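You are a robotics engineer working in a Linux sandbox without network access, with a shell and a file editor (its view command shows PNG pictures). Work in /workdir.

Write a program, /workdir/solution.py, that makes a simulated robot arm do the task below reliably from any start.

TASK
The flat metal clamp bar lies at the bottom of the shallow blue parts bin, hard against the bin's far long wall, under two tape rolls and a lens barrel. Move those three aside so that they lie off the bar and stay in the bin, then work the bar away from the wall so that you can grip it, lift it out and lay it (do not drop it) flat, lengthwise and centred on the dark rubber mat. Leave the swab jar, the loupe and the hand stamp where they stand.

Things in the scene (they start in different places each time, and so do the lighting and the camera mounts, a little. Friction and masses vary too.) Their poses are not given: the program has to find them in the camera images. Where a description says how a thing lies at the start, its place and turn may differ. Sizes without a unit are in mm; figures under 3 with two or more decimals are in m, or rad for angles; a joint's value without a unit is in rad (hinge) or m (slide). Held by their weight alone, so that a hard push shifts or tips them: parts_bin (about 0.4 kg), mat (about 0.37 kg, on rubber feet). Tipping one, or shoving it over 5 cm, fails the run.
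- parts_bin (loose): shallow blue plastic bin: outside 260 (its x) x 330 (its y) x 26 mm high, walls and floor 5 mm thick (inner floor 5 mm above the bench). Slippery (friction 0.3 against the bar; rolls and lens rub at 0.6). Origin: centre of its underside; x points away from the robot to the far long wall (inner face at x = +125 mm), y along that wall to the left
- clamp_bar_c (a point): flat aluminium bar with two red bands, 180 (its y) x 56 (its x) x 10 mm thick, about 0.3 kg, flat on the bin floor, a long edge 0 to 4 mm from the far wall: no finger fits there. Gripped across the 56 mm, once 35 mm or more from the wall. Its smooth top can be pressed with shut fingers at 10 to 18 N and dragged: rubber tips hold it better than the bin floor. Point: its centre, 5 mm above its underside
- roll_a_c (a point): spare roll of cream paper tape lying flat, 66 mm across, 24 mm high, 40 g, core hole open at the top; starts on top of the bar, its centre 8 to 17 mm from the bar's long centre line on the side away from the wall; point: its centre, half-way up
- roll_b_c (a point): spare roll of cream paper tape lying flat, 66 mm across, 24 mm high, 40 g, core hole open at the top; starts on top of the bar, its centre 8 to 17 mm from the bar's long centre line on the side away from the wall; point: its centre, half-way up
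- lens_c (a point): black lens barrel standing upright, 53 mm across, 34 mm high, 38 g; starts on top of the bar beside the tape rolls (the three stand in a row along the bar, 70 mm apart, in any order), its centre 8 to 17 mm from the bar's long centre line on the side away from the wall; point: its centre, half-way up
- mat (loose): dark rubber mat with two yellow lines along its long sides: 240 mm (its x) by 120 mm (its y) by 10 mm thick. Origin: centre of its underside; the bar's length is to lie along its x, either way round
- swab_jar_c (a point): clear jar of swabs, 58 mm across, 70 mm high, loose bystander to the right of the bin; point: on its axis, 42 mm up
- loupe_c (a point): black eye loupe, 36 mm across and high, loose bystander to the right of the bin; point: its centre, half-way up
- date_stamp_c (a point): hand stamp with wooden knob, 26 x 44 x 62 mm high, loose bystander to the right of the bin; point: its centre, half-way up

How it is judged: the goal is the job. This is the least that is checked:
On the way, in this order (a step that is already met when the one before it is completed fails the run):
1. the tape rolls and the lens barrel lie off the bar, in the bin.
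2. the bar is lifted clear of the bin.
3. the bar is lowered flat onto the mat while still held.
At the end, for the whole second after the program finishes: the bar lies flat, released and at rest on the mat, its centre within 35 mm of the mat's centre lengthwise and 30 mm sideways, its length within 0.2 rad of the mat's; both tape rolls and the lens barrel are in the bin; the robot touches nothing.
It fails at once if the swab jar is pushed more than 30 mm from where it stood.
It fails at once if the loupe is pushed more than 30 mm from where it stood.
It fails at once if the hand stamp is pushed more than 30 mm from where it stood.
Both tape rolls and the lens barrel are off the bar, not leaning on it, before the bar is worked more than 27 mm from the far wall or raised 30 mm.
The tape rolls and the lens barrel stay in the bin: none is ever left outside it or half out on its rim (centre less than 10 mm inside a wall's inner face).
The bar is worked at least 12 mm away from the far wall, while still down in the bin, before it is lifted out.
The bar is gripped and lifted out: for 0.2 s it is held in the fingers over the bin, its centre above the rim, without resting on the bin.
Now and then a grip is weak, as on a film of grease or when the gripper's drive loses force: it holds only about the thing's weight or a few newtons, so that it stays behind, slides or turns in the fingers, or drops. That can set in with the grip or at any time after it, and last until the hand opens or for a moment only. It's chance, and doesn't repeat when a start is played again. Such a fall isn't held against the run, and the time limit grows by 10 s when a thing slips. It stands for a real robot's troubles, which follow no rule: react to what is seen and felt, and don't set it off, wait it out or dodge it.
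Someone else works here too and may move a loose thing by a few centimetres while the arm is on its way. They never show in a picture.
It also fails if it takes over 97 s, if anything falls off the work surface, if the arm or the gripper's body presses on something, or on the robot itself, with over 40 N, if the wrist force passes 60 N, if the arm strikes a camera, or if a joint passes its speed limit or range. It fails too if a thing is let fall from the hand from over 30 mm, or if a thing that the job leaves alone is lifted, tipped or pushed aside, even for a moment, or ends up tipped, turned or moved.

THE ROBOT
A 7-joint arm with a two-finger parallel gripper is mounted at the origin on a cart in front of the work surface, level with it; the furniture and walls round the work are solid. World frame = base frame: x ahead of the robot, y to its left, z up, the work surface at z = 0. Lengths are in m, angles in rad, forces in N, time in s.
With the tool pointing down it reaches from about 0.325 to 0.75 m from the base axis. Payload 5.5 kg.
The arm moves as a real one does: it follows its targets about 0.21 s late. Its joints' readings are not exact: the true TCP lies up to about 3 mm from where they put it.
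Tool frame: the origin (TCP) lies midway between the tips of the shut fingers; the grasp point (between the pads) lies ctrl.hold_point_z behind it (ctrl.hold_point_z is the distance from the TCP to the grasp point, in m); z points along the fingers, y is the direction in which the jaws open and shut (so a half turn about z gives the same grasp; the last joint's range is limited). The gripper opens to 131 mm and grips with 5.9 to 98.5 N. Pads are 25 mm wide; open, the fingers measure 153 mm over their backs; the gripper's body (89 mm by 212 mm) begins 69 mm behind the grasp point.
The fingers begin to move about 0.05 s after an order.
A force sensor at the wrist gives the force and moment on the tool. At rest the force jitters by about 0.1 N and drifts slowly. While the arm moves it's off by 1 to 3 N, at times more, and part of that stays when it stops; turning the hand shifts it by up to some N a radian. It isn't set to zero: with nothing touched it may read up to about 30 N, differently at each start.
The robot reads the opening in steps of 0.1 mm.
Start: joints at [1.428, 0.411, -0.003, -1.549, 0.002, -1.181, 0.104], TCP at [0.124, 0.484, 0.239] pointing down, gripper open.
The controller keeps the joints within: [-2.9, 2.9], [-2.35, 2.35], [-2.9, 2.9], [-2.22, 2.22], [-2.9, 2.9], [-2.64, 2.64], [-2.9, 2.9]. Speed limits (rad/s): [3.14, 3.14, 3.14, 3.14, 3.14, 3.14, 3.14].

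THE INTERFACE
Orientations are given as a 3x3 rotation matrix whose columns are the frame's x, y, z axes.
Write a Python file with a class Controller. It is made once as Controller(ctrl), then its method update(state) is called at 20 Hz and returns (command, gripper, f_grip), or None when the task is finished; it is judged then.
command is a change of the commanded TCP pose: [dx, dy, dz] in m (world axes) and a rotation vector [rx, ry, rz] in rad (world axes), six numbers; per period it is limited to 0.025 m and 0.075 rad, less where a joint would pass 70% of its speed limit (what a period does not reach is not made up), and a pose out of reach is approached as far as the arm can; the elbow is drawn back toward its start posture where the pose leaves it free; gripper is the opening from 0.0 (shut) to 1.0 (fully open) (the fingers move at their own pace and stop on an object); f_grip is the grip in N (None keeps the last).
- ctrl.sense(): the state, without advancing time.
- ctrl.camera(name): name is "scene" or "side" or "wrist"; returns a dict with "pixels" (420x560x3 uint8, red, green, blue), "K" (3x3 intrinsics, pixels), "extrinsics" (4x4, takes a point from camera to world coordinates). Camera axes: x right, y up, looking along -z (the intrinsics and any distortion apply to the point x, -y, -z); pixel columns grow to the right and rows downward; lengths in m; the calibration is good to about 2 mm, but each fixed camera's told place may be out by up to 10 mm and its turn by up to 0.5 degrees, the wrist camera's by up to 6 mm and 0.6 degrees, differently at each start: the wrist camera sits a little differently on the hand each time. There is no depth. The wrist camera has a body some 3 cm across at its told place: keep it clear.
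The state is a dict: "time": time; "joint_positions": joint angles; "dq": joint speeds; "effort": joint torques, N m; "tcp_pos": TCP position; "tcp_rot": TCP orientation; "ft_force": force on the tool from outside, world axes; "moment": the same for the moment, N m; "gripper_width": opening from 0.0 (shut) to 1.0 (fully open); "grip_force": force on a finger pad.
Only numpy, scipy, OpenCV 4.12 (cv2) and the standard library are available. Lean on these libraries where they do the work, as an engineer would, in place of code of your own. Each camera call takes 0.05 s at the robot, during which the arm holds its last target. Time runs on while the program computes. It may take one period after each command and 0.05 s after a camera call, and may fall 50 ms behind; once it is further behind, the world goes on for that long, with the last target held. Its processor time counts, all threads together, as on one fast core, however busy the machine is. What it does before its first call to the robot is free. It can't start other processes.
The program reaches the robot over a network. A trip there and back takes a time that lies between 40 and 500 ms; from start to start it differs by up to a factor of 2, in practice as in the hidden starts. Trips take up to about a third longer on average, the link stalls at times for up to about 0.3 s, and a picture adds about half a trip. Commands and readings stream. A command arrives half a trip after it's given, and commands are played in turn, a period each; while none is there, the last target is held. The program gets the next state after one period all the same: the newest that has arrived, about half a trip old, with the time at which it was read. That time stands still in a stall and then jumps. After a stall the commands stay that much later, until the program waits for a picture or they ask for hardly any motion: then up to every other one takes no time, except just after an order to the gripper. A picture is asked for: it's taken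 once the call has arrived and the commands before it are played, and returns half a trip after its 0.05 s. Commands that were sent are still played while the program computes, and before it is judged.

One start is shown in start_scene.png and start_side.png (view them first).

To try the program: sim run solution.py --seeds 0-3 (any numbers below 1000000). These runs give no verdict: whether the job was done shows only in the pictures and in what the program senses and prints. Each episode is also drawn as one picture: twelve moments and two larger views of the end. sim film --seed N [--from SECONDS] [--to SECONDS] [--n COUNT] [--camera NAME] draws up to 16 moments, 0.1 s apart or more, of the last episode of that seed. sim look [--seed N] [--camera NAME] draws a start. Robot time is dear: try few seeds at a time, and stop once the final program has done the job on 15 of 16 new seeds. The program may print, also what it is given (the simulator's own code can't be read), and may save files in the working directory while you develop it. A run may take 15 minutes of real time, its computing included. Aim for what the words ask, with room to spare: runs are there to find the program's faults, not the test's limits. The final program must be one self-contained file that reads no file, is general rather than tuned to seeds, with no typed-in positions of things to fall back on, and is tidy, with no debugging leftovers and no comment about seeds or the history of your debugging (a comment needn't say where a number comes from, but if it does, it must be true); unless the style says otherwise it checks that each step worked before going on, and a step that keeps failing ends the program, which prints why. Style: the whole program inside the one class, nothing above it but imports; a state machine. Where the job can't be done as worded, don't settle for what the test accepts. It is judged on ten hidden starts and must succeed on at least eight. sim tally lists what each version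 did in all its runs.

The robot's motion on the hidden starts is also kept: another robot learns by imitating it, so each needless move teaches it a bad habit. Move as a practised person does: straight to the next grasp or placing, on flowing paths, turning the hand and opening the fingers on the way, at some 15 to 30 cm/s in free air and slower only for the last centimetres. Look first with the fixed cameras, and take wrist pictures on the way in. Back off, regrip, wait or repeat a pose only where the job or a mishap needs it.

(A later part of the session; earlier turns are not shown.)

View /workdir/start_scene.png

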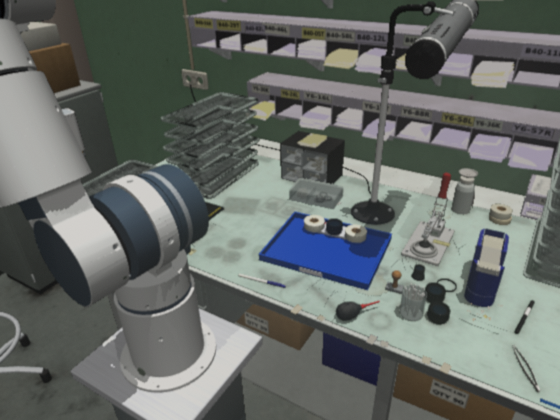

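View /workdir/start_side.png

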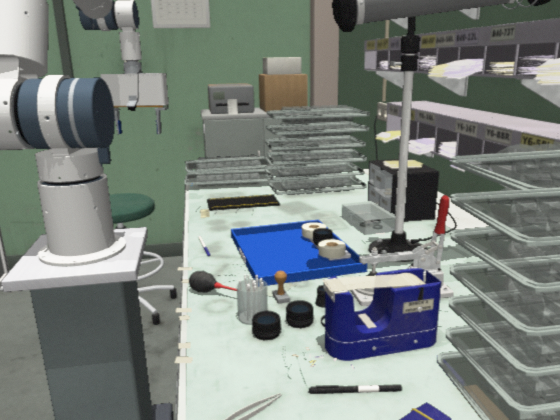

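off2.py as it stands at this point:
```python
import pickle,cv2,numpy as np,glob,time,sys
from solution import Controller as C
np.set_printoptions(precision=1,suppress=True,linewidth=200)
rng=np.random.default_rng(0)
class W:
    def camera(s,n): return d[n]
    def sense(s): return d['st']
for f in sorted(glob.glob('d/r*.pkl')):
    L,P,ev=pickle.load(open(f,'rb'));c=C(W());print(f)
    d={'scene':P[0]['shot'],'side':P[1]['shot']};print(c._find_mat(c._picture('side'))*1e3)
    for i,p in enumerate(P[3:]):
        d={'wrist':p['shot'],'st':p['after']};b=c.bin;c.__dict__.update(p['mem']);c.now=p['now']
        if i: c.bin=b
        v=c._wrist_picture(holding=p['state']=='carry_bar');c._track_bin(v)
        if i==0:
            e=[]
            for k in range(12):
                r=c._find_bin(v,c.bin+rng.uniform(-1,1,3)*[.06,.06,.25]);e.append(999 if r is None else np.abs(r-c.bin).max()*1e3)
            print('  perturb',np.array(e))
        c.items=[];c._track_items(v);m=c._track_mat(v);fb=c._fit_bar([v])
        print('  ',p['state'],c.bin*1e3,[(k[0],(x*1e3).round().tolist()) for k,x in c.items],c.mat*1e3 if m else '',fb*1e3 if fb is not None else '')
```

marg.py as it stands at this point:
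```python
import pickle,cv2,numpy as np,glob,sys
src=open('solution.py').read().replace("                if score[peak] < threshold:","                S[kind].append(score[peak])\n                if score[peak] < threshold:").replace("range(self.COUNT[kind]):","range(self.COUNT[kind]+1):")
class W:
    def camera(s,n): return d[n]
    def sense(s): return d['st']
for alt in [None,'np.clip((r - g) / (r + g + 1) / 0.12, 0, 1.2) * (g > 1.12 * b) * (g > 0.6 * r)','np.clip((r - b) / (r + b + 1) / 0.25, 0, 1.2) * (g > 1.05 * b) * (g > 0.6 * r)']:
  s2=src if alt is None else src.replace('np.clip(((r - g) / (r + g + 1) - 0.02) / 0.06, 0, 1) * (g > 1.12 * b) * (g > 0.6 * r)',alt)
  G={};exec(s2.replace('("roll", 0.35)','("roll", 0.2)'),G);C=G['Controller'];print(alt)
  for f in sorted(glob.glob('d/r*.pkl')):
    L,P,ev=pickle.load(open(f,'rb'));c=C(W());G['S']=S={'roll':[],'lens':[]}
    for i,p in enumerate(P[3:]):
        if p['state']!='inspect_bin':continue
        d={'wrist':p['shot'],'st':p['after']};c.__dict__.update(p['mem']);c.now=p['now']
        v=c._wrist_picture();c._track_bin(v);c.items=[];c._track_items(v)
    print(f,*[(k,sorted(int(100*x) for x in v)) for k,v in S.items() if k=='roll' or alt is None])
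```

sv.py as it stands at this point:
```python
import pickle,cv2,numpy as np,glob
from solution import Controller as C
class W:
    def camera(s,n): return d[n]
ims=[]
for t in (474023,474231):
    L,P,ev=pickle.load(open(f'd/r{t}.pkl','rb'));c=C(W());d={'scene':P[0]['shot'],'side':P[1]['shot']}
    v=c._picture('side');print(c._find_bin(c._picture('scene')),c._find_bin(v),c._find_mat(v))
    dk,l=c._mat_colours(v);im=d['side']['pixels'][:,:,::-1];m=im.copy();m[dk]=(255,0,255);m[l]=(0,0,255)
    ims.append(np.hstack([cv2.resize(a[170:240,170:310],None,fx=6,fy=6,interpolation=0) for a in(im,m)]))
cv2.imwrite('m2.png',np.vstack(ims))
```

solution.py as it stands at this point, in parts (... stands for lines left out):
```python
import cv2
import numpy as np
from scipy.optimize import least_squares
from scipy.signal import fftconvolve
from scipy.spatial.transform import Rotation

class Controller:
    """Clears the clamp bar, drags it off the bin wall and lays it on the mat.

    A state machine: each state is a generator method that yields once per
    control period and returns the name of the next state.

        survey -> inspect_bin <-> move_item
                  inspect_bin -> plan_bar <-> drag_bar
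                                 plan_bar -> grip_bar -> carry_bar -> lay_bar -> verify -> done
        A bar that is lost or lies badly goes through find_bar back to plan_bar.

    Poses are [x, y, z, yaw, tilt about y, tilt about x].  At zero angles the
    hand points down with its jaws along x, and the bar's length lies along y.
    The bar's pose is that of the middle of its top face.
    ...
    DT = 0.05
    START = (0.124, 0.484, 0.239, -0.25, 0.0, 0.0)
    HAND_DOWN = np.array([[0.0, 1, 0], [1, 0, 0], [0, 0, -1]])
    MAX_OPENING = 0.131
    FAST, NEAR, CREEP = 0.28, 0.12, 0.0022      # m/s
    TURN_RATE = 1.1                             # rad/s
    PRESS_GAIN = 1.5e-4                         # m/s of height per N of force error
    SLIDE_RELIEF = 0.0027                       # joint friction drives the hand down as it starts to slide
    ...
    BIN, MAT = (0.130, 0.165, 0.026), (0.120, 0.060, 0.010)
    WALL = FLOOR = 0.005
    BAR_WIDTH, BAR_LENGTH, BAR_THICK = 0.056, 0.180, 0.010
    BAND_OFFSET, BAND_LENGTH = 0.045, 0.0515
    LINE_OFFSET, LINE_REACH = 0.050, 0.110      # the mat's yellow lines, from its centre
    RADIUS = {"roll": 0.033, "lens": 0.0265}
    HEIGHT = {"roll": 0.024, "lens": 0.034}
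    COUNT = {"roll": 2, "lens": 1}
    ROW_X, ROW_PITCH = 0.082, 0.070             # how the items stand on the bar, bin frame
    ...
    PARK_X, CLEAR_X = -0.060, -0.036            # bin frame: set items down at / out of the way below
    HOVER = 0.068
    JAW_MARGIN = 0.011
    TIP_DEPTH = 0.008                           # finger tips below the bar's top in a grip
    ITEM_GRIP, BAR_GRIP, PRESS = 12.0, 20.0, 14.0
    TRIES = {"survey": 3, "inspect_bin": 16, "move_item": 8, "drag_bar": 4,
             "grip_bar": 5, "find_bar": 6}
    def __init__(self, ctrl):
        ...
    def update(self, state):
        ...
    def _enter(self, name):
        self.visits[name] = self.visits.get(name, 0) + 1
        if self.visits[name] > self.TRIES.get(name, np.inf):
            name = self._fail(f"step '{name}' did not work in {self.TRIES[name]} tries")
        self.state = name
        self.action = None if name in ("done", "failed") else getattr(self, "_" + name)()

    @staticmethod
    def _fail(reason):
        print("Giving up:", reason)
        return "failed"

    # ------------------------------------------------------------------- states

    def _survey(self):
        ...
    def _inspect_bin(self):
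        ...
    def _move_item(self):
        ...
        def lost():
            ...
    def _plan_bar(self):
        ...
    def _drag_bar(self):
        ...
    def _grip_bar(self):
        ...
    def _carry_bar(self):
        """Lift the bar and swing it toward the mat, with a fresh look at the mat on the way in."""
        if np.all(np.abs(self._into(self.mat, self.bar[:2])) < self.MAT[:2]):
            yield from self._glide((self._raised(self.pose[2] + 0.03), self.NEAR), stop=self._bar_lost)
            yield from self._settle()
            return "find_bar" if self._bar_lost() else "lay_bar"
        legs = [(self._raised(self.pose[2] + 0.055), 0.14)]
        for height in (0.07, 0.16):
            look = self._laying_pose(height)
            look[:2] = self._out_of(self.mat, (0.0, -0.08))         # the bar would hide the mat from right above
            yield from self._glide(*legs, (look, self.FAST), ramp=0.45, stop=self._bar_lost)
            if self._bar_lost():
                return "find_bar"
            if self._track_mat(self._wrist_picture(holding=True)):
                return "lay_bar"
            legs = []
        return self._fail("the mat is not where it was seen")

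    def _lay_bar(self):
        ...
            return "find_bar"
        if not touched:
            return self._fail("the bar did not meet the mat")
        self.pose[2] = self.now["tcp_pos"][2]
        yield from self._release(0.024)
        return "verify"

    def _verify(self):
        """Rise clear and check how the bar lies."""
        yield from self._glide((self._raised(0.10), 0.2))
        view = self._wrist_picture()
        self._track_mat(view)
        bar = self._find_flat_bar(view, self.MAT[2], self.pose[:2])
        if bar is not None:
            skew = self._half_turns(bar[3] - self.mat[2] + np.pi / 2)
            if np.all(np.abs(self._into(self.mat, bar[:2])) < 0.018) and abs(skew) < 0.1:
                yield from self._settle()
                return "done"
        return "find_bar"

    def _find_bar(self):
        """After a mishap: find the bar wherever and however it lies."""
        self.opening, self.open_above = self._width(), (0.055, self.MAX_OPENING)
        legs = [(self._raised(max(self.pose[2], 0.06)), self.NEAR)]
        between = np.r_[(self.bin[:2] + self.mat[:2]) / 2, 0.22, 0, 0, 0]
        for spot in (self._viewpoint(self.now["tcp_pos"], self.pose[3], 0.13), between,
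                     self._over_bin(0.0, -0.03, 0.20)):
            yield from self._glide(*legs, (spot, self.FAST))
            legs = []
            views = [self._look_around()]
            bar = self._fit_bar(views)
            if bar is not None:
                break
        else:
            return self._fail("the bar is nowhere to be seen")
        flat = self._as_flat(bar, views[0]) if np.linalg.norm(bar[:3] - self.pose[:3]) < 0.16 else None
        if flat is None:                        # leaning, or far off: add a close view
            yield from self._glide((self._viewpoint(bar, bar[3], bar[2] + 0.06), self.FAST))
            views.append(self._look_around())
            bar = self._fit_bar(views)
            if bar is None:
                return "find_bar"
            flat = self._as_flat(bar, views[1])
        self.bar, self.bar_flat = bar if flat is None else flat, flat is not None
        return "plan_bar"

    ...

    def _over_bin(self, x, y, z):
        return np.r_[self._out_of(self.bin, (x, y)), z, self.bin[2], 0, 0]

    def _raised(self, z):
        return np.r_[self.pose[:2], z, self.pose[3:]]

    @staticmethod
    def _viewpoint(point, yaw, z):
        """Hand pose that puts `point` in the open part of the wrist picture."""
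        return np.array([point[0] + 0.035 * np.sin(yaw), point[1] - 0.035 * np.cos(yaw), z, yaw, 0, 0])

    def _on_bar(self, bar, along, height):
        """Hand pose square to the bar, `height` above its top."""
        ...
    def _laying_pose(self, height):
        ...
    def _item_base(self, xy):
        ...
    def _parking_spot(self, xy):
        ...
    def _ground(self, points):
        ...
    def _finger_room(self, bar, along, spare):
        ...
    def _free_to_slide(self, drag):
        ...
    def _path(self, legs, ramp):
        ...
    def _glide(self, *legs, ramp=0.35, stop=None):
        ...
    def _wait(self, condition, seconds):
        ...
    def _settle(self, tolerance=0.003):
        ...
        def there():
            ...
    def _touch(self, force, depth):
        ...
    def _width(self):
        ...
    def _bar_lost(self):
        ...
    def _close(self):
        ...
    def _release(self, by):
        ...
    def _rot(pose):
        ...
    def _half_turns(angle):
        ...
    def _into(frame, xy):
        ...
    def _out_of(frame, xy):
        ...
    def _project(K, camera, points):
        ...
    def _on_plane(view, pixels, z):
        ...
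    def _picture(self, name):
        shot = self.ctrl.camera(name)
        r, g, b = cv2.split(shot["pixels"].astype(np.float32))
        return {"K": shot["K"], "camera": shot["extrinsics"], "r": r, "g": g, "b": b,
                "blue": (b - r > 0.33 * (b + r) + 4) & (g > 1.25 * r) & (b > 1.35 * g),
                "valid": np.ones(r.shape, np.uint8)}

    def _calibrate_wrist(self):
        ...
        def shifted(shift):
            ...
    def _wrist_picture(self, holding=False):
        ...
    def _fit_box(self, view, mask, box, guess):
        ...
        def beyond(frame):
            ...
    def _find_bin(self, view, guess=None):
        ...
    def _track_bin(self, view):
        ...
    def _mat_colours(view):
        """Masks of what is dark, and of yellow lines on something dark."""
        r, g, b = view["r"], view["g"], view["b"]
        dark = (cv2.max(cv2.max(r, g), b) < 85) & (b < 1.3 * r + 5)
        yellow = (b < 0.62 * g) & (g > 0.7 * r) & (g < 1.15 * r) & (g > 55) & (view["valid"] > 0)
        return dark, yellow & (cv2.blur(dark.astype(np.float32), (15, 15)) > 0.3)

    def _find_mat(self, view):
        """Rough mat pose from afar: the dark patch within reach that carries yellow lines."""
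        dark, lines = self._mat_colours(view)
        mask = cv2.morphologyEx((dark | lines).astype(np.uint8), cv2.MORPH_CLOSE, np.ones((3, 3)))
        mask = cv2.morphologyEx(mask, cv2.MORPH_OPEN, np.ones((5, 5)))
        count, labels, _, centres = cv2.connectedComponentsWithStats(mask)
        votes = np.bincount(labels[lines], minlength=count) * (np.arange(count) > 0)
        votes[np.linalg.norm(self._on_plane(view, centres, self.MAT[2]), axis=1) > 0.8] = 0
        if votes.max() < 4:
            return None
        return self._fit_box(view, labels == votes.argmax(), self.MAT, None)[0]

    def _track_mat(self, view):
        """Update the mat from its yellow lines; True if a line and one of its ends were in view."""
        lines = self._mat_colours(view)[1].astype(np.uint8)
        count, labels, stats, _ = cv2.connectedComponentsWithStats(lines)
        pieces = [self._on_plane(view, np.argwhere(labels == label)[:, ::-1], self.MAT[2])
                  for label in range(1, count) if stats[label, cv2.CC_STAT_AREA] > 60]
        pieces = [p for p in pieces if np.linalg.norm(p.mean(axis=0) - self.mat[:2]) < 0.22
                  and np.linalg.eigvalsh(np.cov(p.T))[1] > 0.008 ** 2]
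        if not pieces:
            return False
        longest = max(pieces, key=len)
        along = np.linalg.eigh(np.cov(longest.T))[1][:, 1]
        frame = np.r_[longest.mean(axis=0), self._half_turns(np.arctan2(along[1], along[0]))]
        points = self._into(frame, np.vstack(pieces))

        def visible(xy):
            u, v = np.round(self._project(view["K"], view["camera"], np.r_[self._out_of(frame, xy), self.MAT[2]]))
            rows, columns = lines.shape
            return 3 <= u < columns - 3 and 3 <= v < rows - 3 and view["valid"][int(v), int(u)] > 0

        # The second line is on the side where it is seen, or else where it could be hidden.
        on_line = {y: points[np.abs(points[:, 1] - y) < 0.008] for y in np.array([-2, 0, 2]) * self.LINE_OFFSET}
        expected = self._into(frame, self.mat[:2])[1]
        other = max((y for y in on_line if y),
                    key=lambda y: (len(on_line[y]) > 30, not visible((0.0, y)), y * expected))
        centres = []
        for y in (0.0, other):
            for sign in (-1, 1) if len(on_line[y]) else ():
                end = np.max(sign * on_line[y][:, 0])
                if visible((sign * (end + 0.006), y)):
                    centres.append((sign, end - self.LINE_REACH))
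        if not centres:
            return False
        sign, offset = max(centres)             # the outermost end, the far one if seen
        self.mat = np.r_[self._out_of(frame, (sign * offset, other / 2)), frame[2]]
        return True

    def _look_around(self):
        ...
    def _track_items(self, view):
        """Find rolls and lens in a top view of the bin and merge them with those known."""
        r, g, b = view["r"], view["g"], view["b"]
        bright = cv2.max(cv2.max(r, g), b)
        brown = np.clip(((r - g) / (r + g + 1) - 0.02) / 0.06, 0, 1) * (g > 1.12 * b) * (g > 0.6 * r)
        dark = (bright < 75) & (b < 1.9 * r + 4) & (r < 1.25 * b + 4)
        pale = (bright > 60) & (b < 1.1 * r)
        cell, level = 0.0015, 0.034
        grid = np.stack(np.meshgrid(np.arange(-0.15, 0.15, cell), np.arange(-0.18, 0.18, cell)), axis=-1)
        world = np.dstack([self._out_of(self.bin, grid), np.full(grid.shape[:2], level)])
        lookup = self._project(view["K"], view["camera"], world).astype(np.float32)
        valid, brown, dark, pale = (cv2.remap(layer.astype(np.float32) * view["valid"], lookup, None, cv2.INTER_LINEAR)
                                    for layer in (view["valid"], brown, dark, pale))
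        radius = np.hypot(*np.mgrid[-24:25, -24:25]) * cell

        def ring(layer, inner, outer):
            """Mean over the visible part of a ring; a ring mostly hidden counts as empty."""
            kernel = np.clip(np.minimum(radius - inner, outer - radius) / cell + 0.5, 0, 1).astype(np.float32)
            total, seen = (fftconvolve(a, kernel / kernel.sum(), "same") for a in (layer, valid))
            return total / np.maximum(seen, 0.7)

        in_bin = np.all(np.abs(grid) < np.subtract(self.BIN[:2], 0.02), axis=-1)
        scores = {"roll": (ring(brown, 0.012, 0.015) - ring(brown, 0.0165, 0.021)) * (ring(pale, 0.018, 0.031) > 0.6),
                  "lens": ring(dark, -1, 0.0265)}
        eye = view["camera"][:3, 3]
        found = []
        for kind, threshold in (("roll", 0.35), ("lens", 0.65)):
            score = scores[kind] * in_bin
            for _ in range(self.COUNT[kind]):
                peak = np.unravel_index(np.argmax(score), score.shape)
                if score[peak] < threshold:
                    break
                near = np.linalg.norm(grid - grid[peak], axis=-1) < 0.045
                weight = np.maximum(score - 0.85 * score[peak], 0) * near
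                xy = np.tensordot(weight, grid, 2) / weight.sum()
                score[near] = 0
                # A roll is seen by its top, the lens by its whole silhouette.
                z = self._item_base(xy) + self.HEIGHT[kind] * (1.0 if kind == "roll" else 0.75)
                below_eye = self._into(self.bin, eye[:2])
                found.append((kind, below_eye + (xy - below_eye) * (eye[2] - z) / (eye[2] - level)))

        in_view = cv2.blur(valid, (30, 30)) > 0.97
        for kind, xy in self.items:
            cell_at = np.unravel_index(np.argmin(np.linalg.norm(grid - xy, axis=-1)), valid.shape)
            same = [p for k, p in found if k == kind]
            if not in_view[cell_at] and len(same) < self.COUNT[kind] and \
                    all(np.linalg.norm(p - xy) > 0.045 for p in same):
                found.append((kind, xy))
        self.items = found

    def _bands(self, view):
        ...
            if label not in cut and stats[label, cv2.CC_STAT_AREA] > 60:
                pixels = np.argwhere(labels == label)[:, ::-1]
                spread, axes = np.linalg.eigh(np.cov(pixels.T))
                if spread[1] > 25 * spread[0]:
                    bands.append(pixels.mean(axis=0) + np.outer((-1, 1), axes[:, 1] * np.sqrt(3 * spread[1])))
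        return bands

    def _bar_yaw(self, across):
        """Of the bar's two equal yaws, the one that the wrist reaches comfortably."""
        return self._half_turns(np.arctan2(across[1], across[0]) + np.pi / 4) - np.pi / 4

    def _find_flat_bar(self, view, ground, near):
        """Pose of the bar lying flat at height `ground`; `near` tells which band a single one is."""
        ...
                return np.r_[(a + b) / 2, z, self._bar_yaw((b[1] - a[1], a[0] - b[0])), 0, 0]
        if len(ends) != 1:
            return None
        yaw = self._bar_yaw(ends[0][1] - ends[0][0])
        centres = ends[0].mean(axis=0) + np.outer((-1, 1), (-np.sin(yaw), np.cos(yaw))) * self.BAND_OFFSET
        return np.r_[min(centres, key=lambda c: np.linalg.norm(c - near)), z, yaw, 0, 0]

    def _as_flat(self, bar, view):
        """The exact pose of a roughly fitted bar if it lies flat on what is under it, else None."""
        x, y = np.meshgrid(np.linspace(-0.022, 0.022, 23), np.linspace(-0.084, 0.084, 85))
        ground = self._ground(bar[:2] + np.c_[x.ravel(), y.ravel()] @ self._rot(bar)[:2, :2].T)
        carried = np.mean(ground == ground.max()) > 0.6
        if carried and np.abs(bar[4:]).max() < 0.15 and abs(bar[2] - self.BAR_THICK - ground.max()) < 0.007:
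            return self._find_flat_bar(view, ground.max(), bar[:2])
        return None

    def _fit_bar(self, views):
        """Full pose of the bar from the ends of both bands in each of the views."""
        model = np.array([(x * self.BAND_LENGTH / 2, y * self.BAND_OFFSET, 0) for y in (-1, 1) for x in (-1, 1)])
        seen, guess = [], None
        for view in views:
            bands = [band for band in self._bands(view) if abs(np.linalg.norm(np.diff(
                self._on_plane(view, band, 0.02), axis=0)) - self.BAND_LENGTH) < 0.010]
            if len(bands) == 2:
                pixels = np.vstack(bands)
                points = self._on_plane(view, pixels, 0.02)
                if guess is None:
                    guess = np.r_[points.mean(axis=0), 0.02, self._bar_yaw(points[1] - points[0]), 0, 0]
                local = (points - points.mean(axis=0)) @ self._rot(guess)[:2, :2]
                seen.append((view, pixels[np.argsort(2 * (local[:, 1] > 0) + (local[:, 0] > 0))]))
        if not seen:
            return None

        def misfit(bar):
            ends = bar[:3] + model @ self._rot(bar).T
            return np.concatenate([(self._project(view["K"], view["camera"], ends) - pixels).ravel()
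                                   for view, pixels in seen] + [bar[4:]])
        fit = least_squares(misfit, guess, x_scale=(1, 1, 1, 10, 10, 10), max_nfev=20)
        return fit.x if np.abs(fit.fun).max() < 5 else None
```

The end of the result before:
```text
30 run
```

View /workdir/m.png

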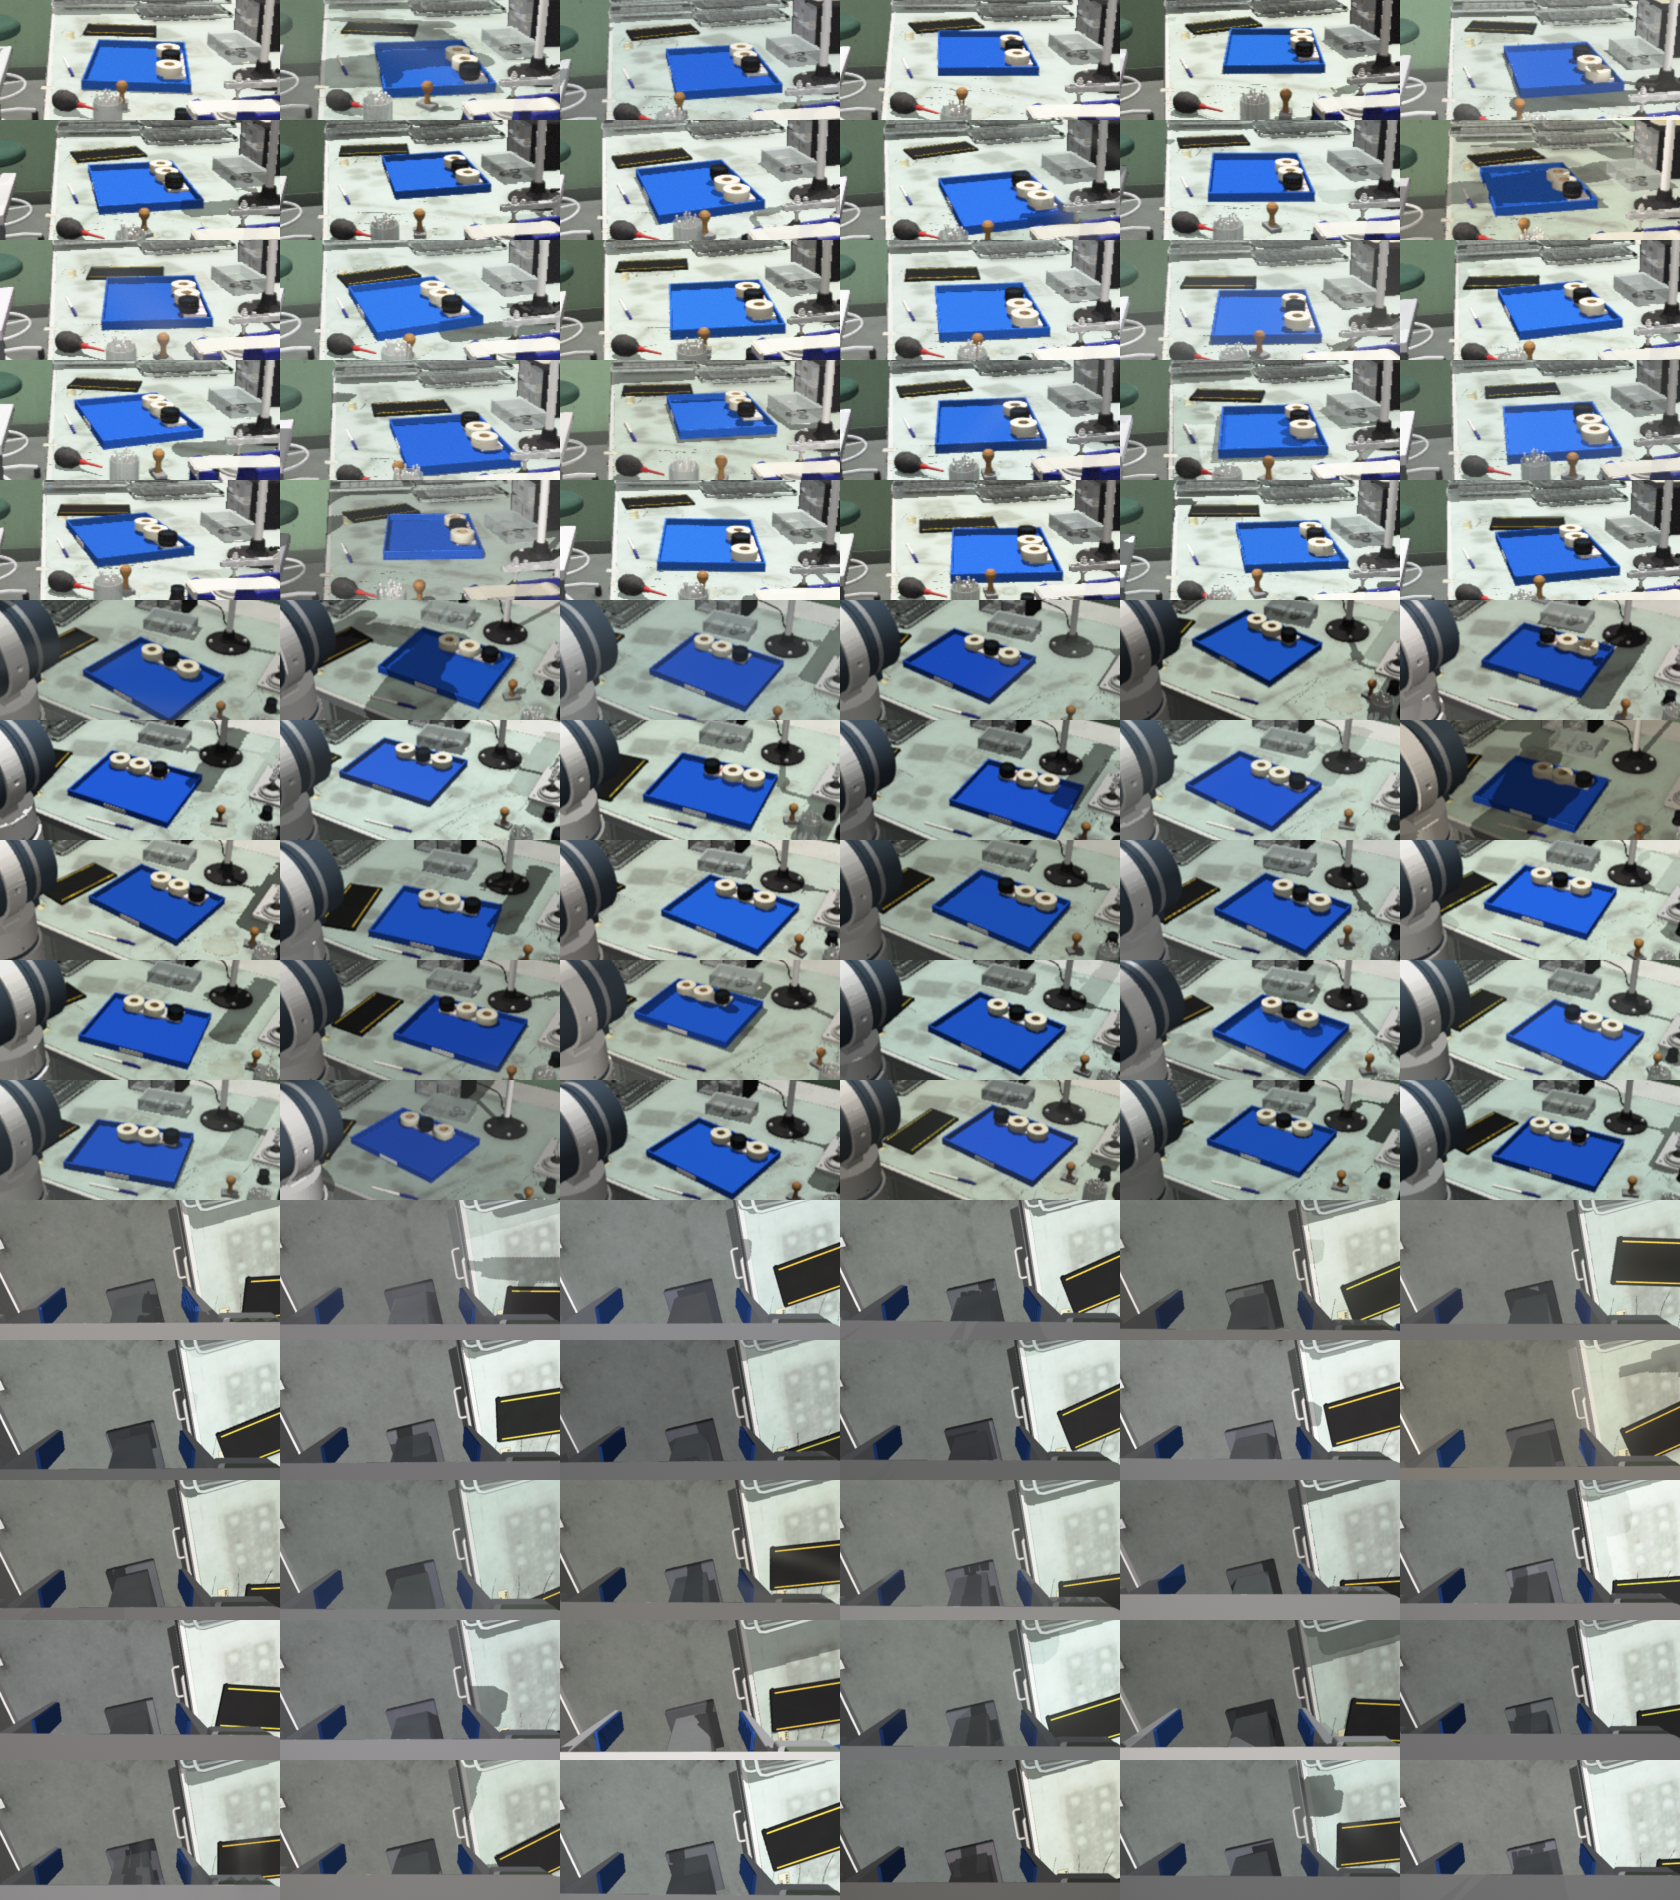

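```bash
cd /workdir; python3 - <<'E'
s=open('solution.py').read()
def rep(a,b):
    global s
    assert s.count(a)==1,(a,s.count(a)); s=s.replace(a,b)
def between(a,b,new):
    global s
    i=s.index(a);j=s.index(b,i); s=s[:i]+new+s[j:]
rep("(b - r > 0.33 * (b + r) + 4) & (g > 1.25 * r) & (b > 1.35 * g)","(b - r > 0.22 * (b + r) + 14) & (g - r > 0.12 * (b - r)) & (b > 1.25 * g)")
between("    @staticmethod\n    def _mat_colours","    def _track_mat",'''    def _find_mat(self, view):
        """Rough mat pose from afar: the dark patch within reach that best matches its silhouette."""
        r, b = view["r"], view["b"]
        brightness = (r + view["g"] + b) / 3
        corners = np.array([(x, y, z) for x in (-1, 1) for y in (-1, 1) for z in (0, 1)]) * self.MAT
        best, best_overlap = None, 0.55
        for level in (55, 70, 85, 100, 120):    # shadows and glare shift the right level
            dark = ((brightness < level) & (b < 1.3 * r + 5)).astype(np.uint8)
            dark = cv2.morphologyEx(cv2.morphologyEx(dark, cv2.MORPH_CLOSE, np.ones((3, 3))),
                                    cv2.MORPH_OPEN, np.ones((4, 4)))
            count, labels, stats, centres = cv2.connectedComponentsWithStats(dark)
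            reach = np.linalg.norm(self._on_plane(view, centres, self.MAT[2]), axis=1)
            for label in np.nonzero((reach > 0.35) & (reach < 0.75) & (stats[:, cv2.CC_STAT_AREA] > 250))[0]:
                patch = labels == label
                extent = np.ptp(self._on_plane(view, np.argwhere(patch)[::3, ::-1], self.MAT[2]), axis=0)
                if not 0.19 < extent[0] < 0.32 or extent[1] > 0.32:
                    continue
                frame = self._fit_box(view, patch, self.MAT, None)[0]
                if frame is None:
                    continue
                outline = self._project(view["K"], view["camera"], np.c_[self._out_of(frame, corners[:, :2]), corners[:, 2]])
                shape = cv2.fillConvexPoly(np.zeros_like(dark), cv2.convexHull(outline.round().astype(np.int32)), 1)
                shape = (shape > 0) & ~view["blue"]
                overlap = np.sum(shape & patch) / np.sum(shape | patch)
                if overlap > best_overlap:
                    best, best_overlap = frame, overlap
        return best

''')
between("        lines = self._mat_colours","        along = np.linalg.eigh",'''        r, g, b = view["r"], view["g"], view["b"]
        on_dark = cv2.blur((g < 120).astype(np.float32), (15, 15)) > 0.3
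        lines = (b < 0.62 * g) & (g > 0.7 * r) & (g < 1.2 * r) & (g - b > 25) & on_dark & (view["valid"] > 0)
        count, labels, stats, _ = cv2.connectedComponentsWithStats(lines.astype(np.uint8))
        pieces = []
        for label in range(1, count):
            if stats[label, cv2.CC_STAT_AREA] > 60:
                piece = self._on_plane(view, np.argwhere(labels == label)[:, ::-1], self.MAT[2])
                thin, long = np.sqrt(np.abs(np.linalg.eigvalsh(np.cov(piece.T))))
                if thin < 0.003 and long > 0.008 and np.linalg.norm(piece.mean(axis=0) - self.mat[:2]) < 0.22:
                    pieces.append(piece)
        if not pieces:
            return False
        longest = max(pieces, key=len)
''')
rep('''        dark = (bright < 75) & (b < 1.9 * r + 4) & (r < 1.25 * b + 4)
''','''        # Glare adds white, which shows as excess red on the blue bin.
        excess = ((r - 0.24 * b) / 0.76)[view["blue"]]
        glare = np.clip(np.percentile(excess, 35), 0, 60) if excess.size else 0.0
        dark = (bright < 75 + glare) & ~view["blue"] & (b - r < 32) & (r < 1.25 * b + 4)
''')
# bar marks
between("    def _bar_yaw","    def _as_flat",'''    def _plain_face(self, view):
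        """Corner pixels of the bar lying upside down: a rectangle of its size, greyer than the green bench."""
        r, g, b = (cv2.blur(view[channel], (3, 3)) for channel in "rgb")
        for tint in (0.025, 0.012, 0.04):
            grey = (g - (r + b) / 2 < tint * g) & (g > 70) & (b < 1.25 * r) & (b > 0.8 * r) & (view["valid"] > 0)
            grey = cv2.morphologyEx(grey.astype(np.uint8), cv2.MORPH_OPEN, np.ones((7, 7)))
            for contour in cv2.findContours(grey, cv2.RETR_EXTERNAL, cv2.CHAIN_APPROX_SIMPLE)[0]:
                points = self._on_plane(view, contour[:, 0], 0.02).astype(np.float32)
                rectangle = cv2.minAreaRect(points)
                width, length = sorted(rectangle[1])
                if abs(width - self.BAR_WIDTH) < 0.012 and abs(length - self.BAR_LENGTH) < 0.02 and \\
                        cv2.contourArea(points) > 0.85 * width * length:
                    corners = cv2.boxPoints(rectangle)
                    if np.linalg.norm(corners[1] - corners[0]) > (width + length) / 2:
                        corners = np.roll(corners, 1, axis=0)
                    return contour[[np.argmin(np.linalg.norm(points - c, axis=1)) for c in corners], 0].astype(float)
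        return None

    def _bar_marks(self, view):
        """Four pixels on the bar's top, in two crosswise pairs, and the half-sizes of their rectangle."""
        bands = [band for band in self._bands(view) if abs(np.linalg.norm(np.diff(
            self._on_plane(view, band, 0.02), axis=0)) - self.BAND_LENGTH) < 0.010]
        if len(bands) == 2:
            return np.vstack(bands), np.array([self.BAND_LENGTH / 2, self.BAND_OFFSET])
        corners = None if bands else self._plain_face(view)
        return None if corners is None else (corners, np.array([self.BAR_WIDTH, self.BAR_LENGTH]) / 2 - 0.0005)

    def _bar_yaw(self, along):
        """Of the bar's two equal yaws, the one that the wrist reaches comfortably."""
        return self._half_turns(np.arctan2(-along[0], along[1]) + np.pi / 4) - np.pi / 4

    def _find_flat_bar(self, view, ground, near):
        """Pose of the bar lying flat at height `ground`; `near` tells which band a single one is."""
        z = ground + self.BAR_THICK
        marks = self._bar_marks(view)
        if marks is not None:
            a, b = self._on_plane(view, marks[0], z).reshape(2, 2, 2).mean(axis=1)
            if abs(np.linalg.norm(a - b) / (2 * marks[1][1]) - 1) < 0.06:
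                return np.r_[(a + b) / 2, z, self._bar_yaw(b - a), 0, 0]
            return None
        for band in self._bands(view):
            a, b = self._on_plane(view, band, z)
            if abs(np.linalg.norm(a - b) - self.BAND_LENGTH) < 0.004:
                along = np.array([a[1] - b[1], b[0] - a[0]]) / np.linalg.norm(a - b)
                centres = (a + b) / 2 + np.outer((-1, 1), along) * self.BAND_OFFSET
                return np.r_[min(centres, key=lambda c: np.linalg.norm(c - near)), z, self._bar_yaw(along), 0, 0]
        return None

''')
s=s[:s.index("    def _fit_bar(self")]+'''    def _fit_bar(self, views):
        """Full pose of the bar from its marks in each of the views."""
        seen, guess = [], None
        for view in views:
            marks = self._bar_marks(view)
            if marks is not None:
                points = self._on_plane(view, marks[0], 0.02)
                if guess is None:
                    along = points[2:].mean(axis=0) - points[:2].mean(axis=0)
                    guess = np.r_[points.mean(axis=0), 0.02, self._bar_yaw(along), 0, 0]
                local = np.sign((points - points.mean(axis=0)) @ self._rot(guess)[:2, :2]) * marks[1]
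                seen.append((view, marks[0], np.c_[local, np.zeros(4)]))
        if not seen:
            return None

        def misfit(bar):
            return np.concatenate([(self._project(view["K"], view["camera"], bar[:3] + model @ self._rot(bar).T)
                                    - pixels).ravel() for view, pixels, model in seen] + [3 * bar[4:]])
        fit = least_squares(misfit, guess, x_scale=(1, 1, 1, 10, 10, 10), max_nfev=20)
        return fit.x if np.abs(fit.fun).max() < 6 else None
'''
between("    def _verify","    def _find_bar",'''    def _verify(self):
        """Rise clear and check how the bar lies."""
        for pose in (self._raised(0.10), self._viewpoint(self.pose, self.pose[3], 0.14)):
            yield from self._glide((pose, 0.2))
            view = self._wrist_picture()
            self._track_mat(view)
            bar = self._find_flat_bar(view, self.MAT[2], self.mat[:2])
            if bar is not None:
                skew = self._half_turns(bar[3] - self.mat[2] + np.pi / 2)
                centred = np.all(np.abs(self._into(self.mat, bar[:2])) < 0.018) and abs(skew) < 0.1
                return "done" if centred else "find_bar"
        return "find_bar"

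''')
rep("self._raised(self.pose[2] + 0.055), 0.14","self._raised(max(self.pose[2] + 0.025, 0.058)), 0.14")
rep("for height in (0.07, 0.16)","for height in (0.05, 0.15)")
rep("(0.0, -0.08))         #","(0.01, -0.08))        #")
open('solution.py','w').write(s)
E
cat > off3.py <<'E'
import pickle,cv2,numpy as np,glob,time
from solution import Controller as C
np.set_printoptions(precision=0,suppress=True,linewidth=200)
class W:
    def camera(s,n): return d[n]
    def sense(s): return d['st']
DD=[pickle.load(open(f,'rb')) for f in sorted(glob.glob('d/t*.pkl')+glob.glob('d/s?.pkl'))]
for t in (474023,474231):
    L,P,ev=pickle.load(open(f'd/r{t}.pkl','rb'));DD.append({'scene':P[0]['shot'],'side':P[1]['shot'],'wrist':DD[0]['wrist'],'st':DD[0]['st']})
for d in DD:
    c=C(W());c.now=d['st'];t=time.time();sc,si=c._picture('scene'),c._picture('side')
    a,b,m=c._find_bin(sc),c._find_bin(si),c._find_mat(si);c._calibrate_wrist();t=time.time()-t
    if m is None or a is None or b is None: print('FAIL',a,b,m);continue
    m[:2]+=a[:2]-b[:2];c.mat=m.copy();ok=c._track_mat(c._wrist_picture())
    print(a*1e3,(b-a)*1e3,m*1e3,(c.mat-m)*1e3 if ok else '-',c.mount_error[:3,3]*1e3,round(t,2))
E
OMP_NUM_THREADS=1 python3 off3.py; OMP_NUM_THREADS=1 python3 off2.py 2>&1 | grep -vE "inspect_bin"; python3 marg.py | head -12
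```

```text
[ 545.   22. -212.] [-11.   3.  21.] [419. 310. -12.] [-17.  12.  80.] [-3.  2. -1.] 0.15
[ 555.  -11. -170.] [ 7. 10. 15.] [ 433.  339. -112.] [  0. -12. -10.] [-3.  2.  2.] 0.13
[501. -86.  41.] [  8. -12. -23.] [498. 204. 142.] - [-2. -1. -3.] 0.13
[500.  21. 134.] [  1. -15. -24.] [ 404.  329. -142.] [-7. 12.  8.] [ 2.  1. -1.] 0.13
[ 555.  -95. -166.] [-2. -7.  6.] [416. 331. -13.] [-4. -2.  9.] [-2. -3.  4.] 0.12
[522. -31. -70.] [-5. 19.  4.] [436. 226.  51.] - [-4. -7.  0.] 0.13
[ 511.  -87. -177.] [-3.  6.  0.] [ 457.  371. -194.] [-16.  -4. -43.] [-4.  0. -4.] 0.13
[ 558.  -41. -131.] [-0. 19. 19.] [ 496.  248. -191.] [  4.  12. -92.] [-1. -0. -2.] 0.12
[ 510.  -71. -192.] [-1. -1. -3.] [ 498.  259. -173.] [ -6.  20. -16.] [-5. -2. -2.] 0.14
[ 545. -102.   -8.] [ -8. -17. -28.] [ 452.  237. -224.] [-11.  22. -35.] [-2. -1. -3.] 0.13
[548. -64. -37.] [17. 20. -3.] [436. 352. 105.] [ 5. 11. 27.] [ 0. -1.  2.] 0.14
[537.  51. -71.] [ 1.  9. -4.] [458. 343. 264.] [ -8.  -1. -48.] [-8. -3. -1.] 0.14
[ 579.   24. -199.] [-25. -13. -17.] [475. 289. 136.] [-21.  30.  66.] [-2.  2.  0.] 0.13
[560. -35.  43.] [ -2.  -3. -31.] [ 436.  379. -230.] [  1.   9. -51.] [1. 0. 2.] 0.13
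[498. -22.  34.] [ -0. -14.  -7.] [436. 288. 217.] [  1.  12. -26.] [-3.  2. -1.] 0.14
[584.  60.   6.] [ -0. -20. -28.] [436. 349.  -4.] [ -7.  10. -84.] [-7. -2. -2.] 0.13
[502. -82. 104.] [-11.  -7.  15.] [419. 202. 154.] - [-3. -2.  2.] 0.14
[ 558. -154.   67.] [-20. -10.   6.] [460. 317. 185.] [-7. 38. 39.] [ 1. -3.  1.] 0.13
[ 489.  -13. -107.] [ 37.  13. -11.] [397. 359.  63.] [18.  4. -8.] [ 0. -2.  2.] 0.13
[501.  -6.  66.] [ 5. 13. -6.] [457. 317. 291.] [ -5.  -2. -41.] [-3.  1. -0.] 0.12
[ 550.  -53. -134.] [-20. -15.  -4.] [ 509.  203. -193.] [-17.  -1. -14.] [-2.  1.  3.] 0.13
[487. -89. 163.] [  1.   2. -31.] [439. 168. 384.] - [-1.  2. -1.] 0.14
[ 556. -112. -123.] [ 9. -7.  1.] [ 422.  318. -152.] [-3. 15. 13.] [0. 0. 0.] 0.13
[ 509. -103.  -54.] [22. 26. -9.] [428. 240. -69.] [  3.  -1. -21.] [-1.  1.  4.] 0.13
[ 520.  -88. -137.] [ -6. -25.   3.] [ 430.  204. -145.] [ -1.  22. -33.] [-2. -5.  4.] 0.12
[536. -27.  79.] [  3.   6. -16.] [415. 261. -99.] [ -5. -25. -75.] [-2. -0.  4.] 0.14
[485. -43. 182.] [  6.   5. -13.] [ 435.  306. -270.] [  2.   3. -43.] [ 1. -7. -0.] 0.13
[ 558. -127.   24.] [ 3.  6. 12.] [501. 178. -16.] - [-6. -5. -3.] 0.14
[571.  34.  -7.] [  3.  -3. -12.] [417. 313. -20.] [  1.  25. -60.] [-2.  2. -1.] 0.12
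[ 515.  -90. -107.] [-4. 47.  1.] [402. 291.  74.] - [-4.  1.  1.] 0.13
[ 531.  -83. -138.] [ 9. 17.  5.] [ 461.  278. -311.] [-9. -3. 17.] [-1.  0. -1.] 0.12
[ 529. -128.  -71.] [  2.   4. -16.] [493. 239. -53.] [-10.  13. -15.] [-1. -6.  5.] 0.11
[511.   6. 190.] [-24. -12.  -4.] [451. 301. -40.] [-19. -12. -91.] [-0. -1.  0.] 0.13
[ 543.   17. -148.] [29. 16. -2.] [426. 288. 308.] [ 12.   8. -21.] [-2. -5.  5.] 0.13
[ 515.  -59. -140.] [12. 32. -8.] [406. 375. 141.] [  3.  -8. -19.] [-3.  5. -1.] 0.12
[ 551. -112. -126.] [-3.  1. 16.] [ 476.  135. -101.] - [-4. -2. -2.] 0.12
[574. -27. -44.] [ -3. -14. -12.] [424. 312. -79.] [  7.  20. -58.] [-5. -6. -2.] 0.11
[539. -60.  44.] [-5. -7. -5.] [515. 224. -78.] [   2.  -21. -123.] [-3. -6. -1.] 0.13
[ 570.  -64. -155.] [-14.  20.  18.] [409. 380. -12.] [ -7. -58.  81.] [-3.  2. -1.] 0.11
[ 505.   25. -193.] [17. 27. 18.] [447. 374.  47.] [-44. -52.  21.] [-3.  2. -1.] 0.13
d/r442138.pkl
[ 454.8  377.5 -194.3]
  perturb [0. 0. 0. 0. 0. 0. 0. 0. 0. 0. 0. 0.]
   drag_bar [ 495.2  -98.5 -182.9] [('r', [-61.0, 26.0]), ('r', [-63.0, 110.0])]  
   carry_bar [ 495.2  -98.5 -182.9] [] [ 444.5  371.4 -241.5] 
   verify [ 495.2  -98.5 -182.9] [] [ 444.2  370.5 -239.9] [  443.4   371.6    20.9 -1817.3     5.8   -12.3]
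d/r445252.pkl
[ 385.7  396.9 -232.3]
  perturb [0. 0. 0. 0. 0. 0. 0. 0. 0. 0. 0. 0.]
   drag_bar [ 539.   -21.9 -140.3] [('r', [-61.0, 65.0]), ('l', [-61.0, -22.0])]  
   find_bar [ 536.6  -24.7 -139. ] [('r', [-61.0, 68.0])] [ 405.3  407.8 -277.1] 
   find_bar [ 535.8  -26.3 -137.8] [('r', [-62.0, 71.0])] [ 403.7  406.  -272.9] [  493.2   126.2    35.2 -1022.4    24.7   -26.8]
   find_bar [ 536.1  -23.1 -140.1] [('r', [-59.0, 67.0])]  [  494.9   127.     36.8 -1012.5     1.      1.9]
   carry_bar [ 536.1  -23.1 -140.1] [] [ 404.5  406.8 -275.5] 
   verify [ 536.1  -23.1 -140.1] [] [ 403.6  406.2 -274.1] [  404.6   407.5    19.8 -1850.1     4.9    -6.7]
d/r449837.pkl
[414.3 324.7 -13.3]
  perturb [0.  0.  0.  0.  0.  0.  0.1 0.  0.  0.  0.  0. ]
   drag_bar [ 554.8 -100.3 -169.3] [('r', [-61.0, -7.0]), ('r', [-59.0, 75.0])]  
   carry_bar [ 555.5 -102.7 -163.8] [] [414.3 332.1 -10.4] 
   verify [ 555.5 -102.7 -163.8] [] [414.3 331.3  -8.4] [  413.1   331.8    21.2 -1582.6     3.1     2.3]
d/r451994.pkl
[430.9 244.5  51. ]
  perturb [0. 0. 0. 0. 0. 0. 0. 0. 0. 0. 0. 0.]
   drag_bar [516.  -33.8 -86.9] [('r', [-60.0, 86.0]), ('r', [-61.0, 5.0])]  
   carry_bar [516.  -33.8 -86.9] [('r', [-64.0, 4.0]), ('r', [-62.0, 86.0])] [434.1 236.8 100.3] 
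   verify [515.8 -37.1 -83.1] [('r', [-63.0, 89.0])] [433.2 236.  100.8] [  432.9   236.7    23.2 -1452.8   -80.8    25.8]
d/r456354.pkl
[408.8 309.1   5.6]
  perturb [0. 0. 0. 0. 0. 0. 0. 0. 0. 0. 0. 0.]
   drag_bar [485.2  16.8  91.3] [('r', [-62.0, -12.0]), ('r', [-63.0, 67.0])]  
   carry_bar [485.5  15.5  93. ] [('r', [-63.0, 69.0])] [414.3 339.9 -45.1] 
   verify [485.2  14.   95.4] [] [413.8 339.1 -44.8] [  413.7   340.2    20.6 -1615.3    -8.5     0.9]
d/r458267.pkl
[422.6 357.  200.7]
  perturb [0. 0. 0. 0. 0. 0. 0. 0. 0. 0. 0. 0.]
   drag_bar [552.5  29.8 -20.3] [('r', [-60.0, 92.0]), ('l', [-59.0, 7.0])]  
   find_bar [554.2  29.7  -9.7] [('r', [-60.0, 93.0]), ('l', [-60.0, 13.0])]  [598.2  37.9  12.  -31.3   8.7 -61.7]
   carry_bar [554.2  26.1 -18.2] [('r', [-63.0, 94.0]), ('l', [-64.0, 32.0])] [406.1 325.3 248.2] 
   find_bar [551.4  23.7 -12.6] [('r', [-59.0, 95.0])] [406.4 324.6 252.8] [  453.3   227.5     6.4 -1400.2   -17.4     1.7]
   find_bar [553.3  26.4 -13.9] [('r', [-61.0, 96.0]), ('l', [-62.0, 18.0])] [406.5 326.6 253.7] [  454.6   230.2     0.3 -1410.3  -102.2   -43.9]
   find_bar [554.9  28.9  -9.6] [('r', [-60.0, 93.0]), ('r', [-63.0, -68.0]), ('l', [-61.0, 13.0])]  
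d/r466716.pkl
[440.  323.3 208.1]
  perturb [0. 0. 0. 0. 0. 0. 0. 0. 0. 0. 0. 0.]
   drag_bar [481.8 -18.8 100.1] [('r', [-61.0, 118.0]), ('l', [-60.0, 33.0])]  
   carry_bar [479.9 -28.2  96. ] [] [431.1 311.6 220.2] 
   verify [479.9 -28.2  96. ] [] [431.  310.7 222.4] [  429.6   310.9    20.9 -1350.4    -3.6    11.2]
d/r473376.pkl
[ 422.   362.2 -198. ]
  perturb [0. 0. 0. 0. 0. 0. 0. 0. 0. 0. 0. 0.]
   drag_bar [535.3  26.  102.3] [('r', [-61.0, -7.0]), ('l', [-56.0, 77.0])]  
   carry_bar [531.5  22.3 103.4] [('l', [-59.0, 86.0])] [ 430.2  408.6 -307. ] 
   verify [531.7  20.3 107.6] [] [ 429.2  408.  -304.4] [  428.8   408.1    21.1 -1875.2    -6.3    -8.6]
d/r474023.pkl
[395.6 399.8 -12.1]
Traceback (most recent call last):
  File "/workdir/off2.py", line 14, in <module>
    v=c._wrist_picture(holding=p['state']=='carry_bar');c._track_bin(v)
  File "/workdir/solution.py", line 556, in _wrist_picture
    body_edge = self._project(view["K"], self.mount, np.array([0.0255, 0.0, -0.097]))[1]
                ~~~~~~~~~~~~~^^^^^^^^^^^^^^^^^^^^^^^^^^^^^^^^^^^^^^^^^^^^^^^^^^^^^^^^
  File "/workdir/solution.py", line 502, in _project
    q = ((points - camera[:3, 3]) @ camera[:3, :3] * (1, -1, -1)) @ K.T
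                   ~~~~~~^^^^^^^
TypeError: 'NoneType' object is not subscriptable
None
d/r442138.pkl ('roll', [0, 0, 0, 0, 71, 72, 72, 73, 73, 74, 76]) ('lens', [0, 11, 15, 15, 77, 99])
d/r445252.pkl ('roll', [0, 0, 0, 0, 62, 67, 72, 72, 79]) ('lens', [13, 15, 17, 17, 97, 97, 99])
d/r449837.pkl ('roll', [0, 0, 0, 0, 23, 73, 73, 74, 74, 76, 76]) ('lens', [0, 2, 10, 13, 78, 99])
d/r451994.pkl ('roll', [0, 0, 0, 7, 70, 70, 70, 70, 78, 79]) ('lens', [1, 3, 13, 14, 86, 99])
d/r456354.pkl ('roll', [0, 0, 0, 0, 24, 68, 74, 77, 77, 77, 78]) ('lens', [0, 16, 16, 26, 93, 99])
d/r458267.pkl ('roll', [0, 0, 0, 15, 29, 66, 68, 70, 73]) ('lens', [9, 14, 15, 17, 78, 97, 97, 98])
d/r466716.pkl ('roll', [0, 0, 0, 0, 12, 47, 53, 59, 62, 64, 65]) ('lens', [7, 15, 15, 15, 15, 86, 97, 97, 98, 99])
d/r473376.pkl ('roll', [0, 0, 0, 17, 51, 54, 54, 55, 62]) ('lens', [16, 16, 17, 55, 97, 99, 99])
d/r474023.pkl ('roll', []) ('lens', [])
d/r474231.pkl ('roll', []) ('lens', [])
d/r475806.pkl ('roll', [0, 0, 0, 0, 63, 71, 75, 78, 79, 81]) ('lens', [8, 16, 20, 56, 97, 98, 99])
```

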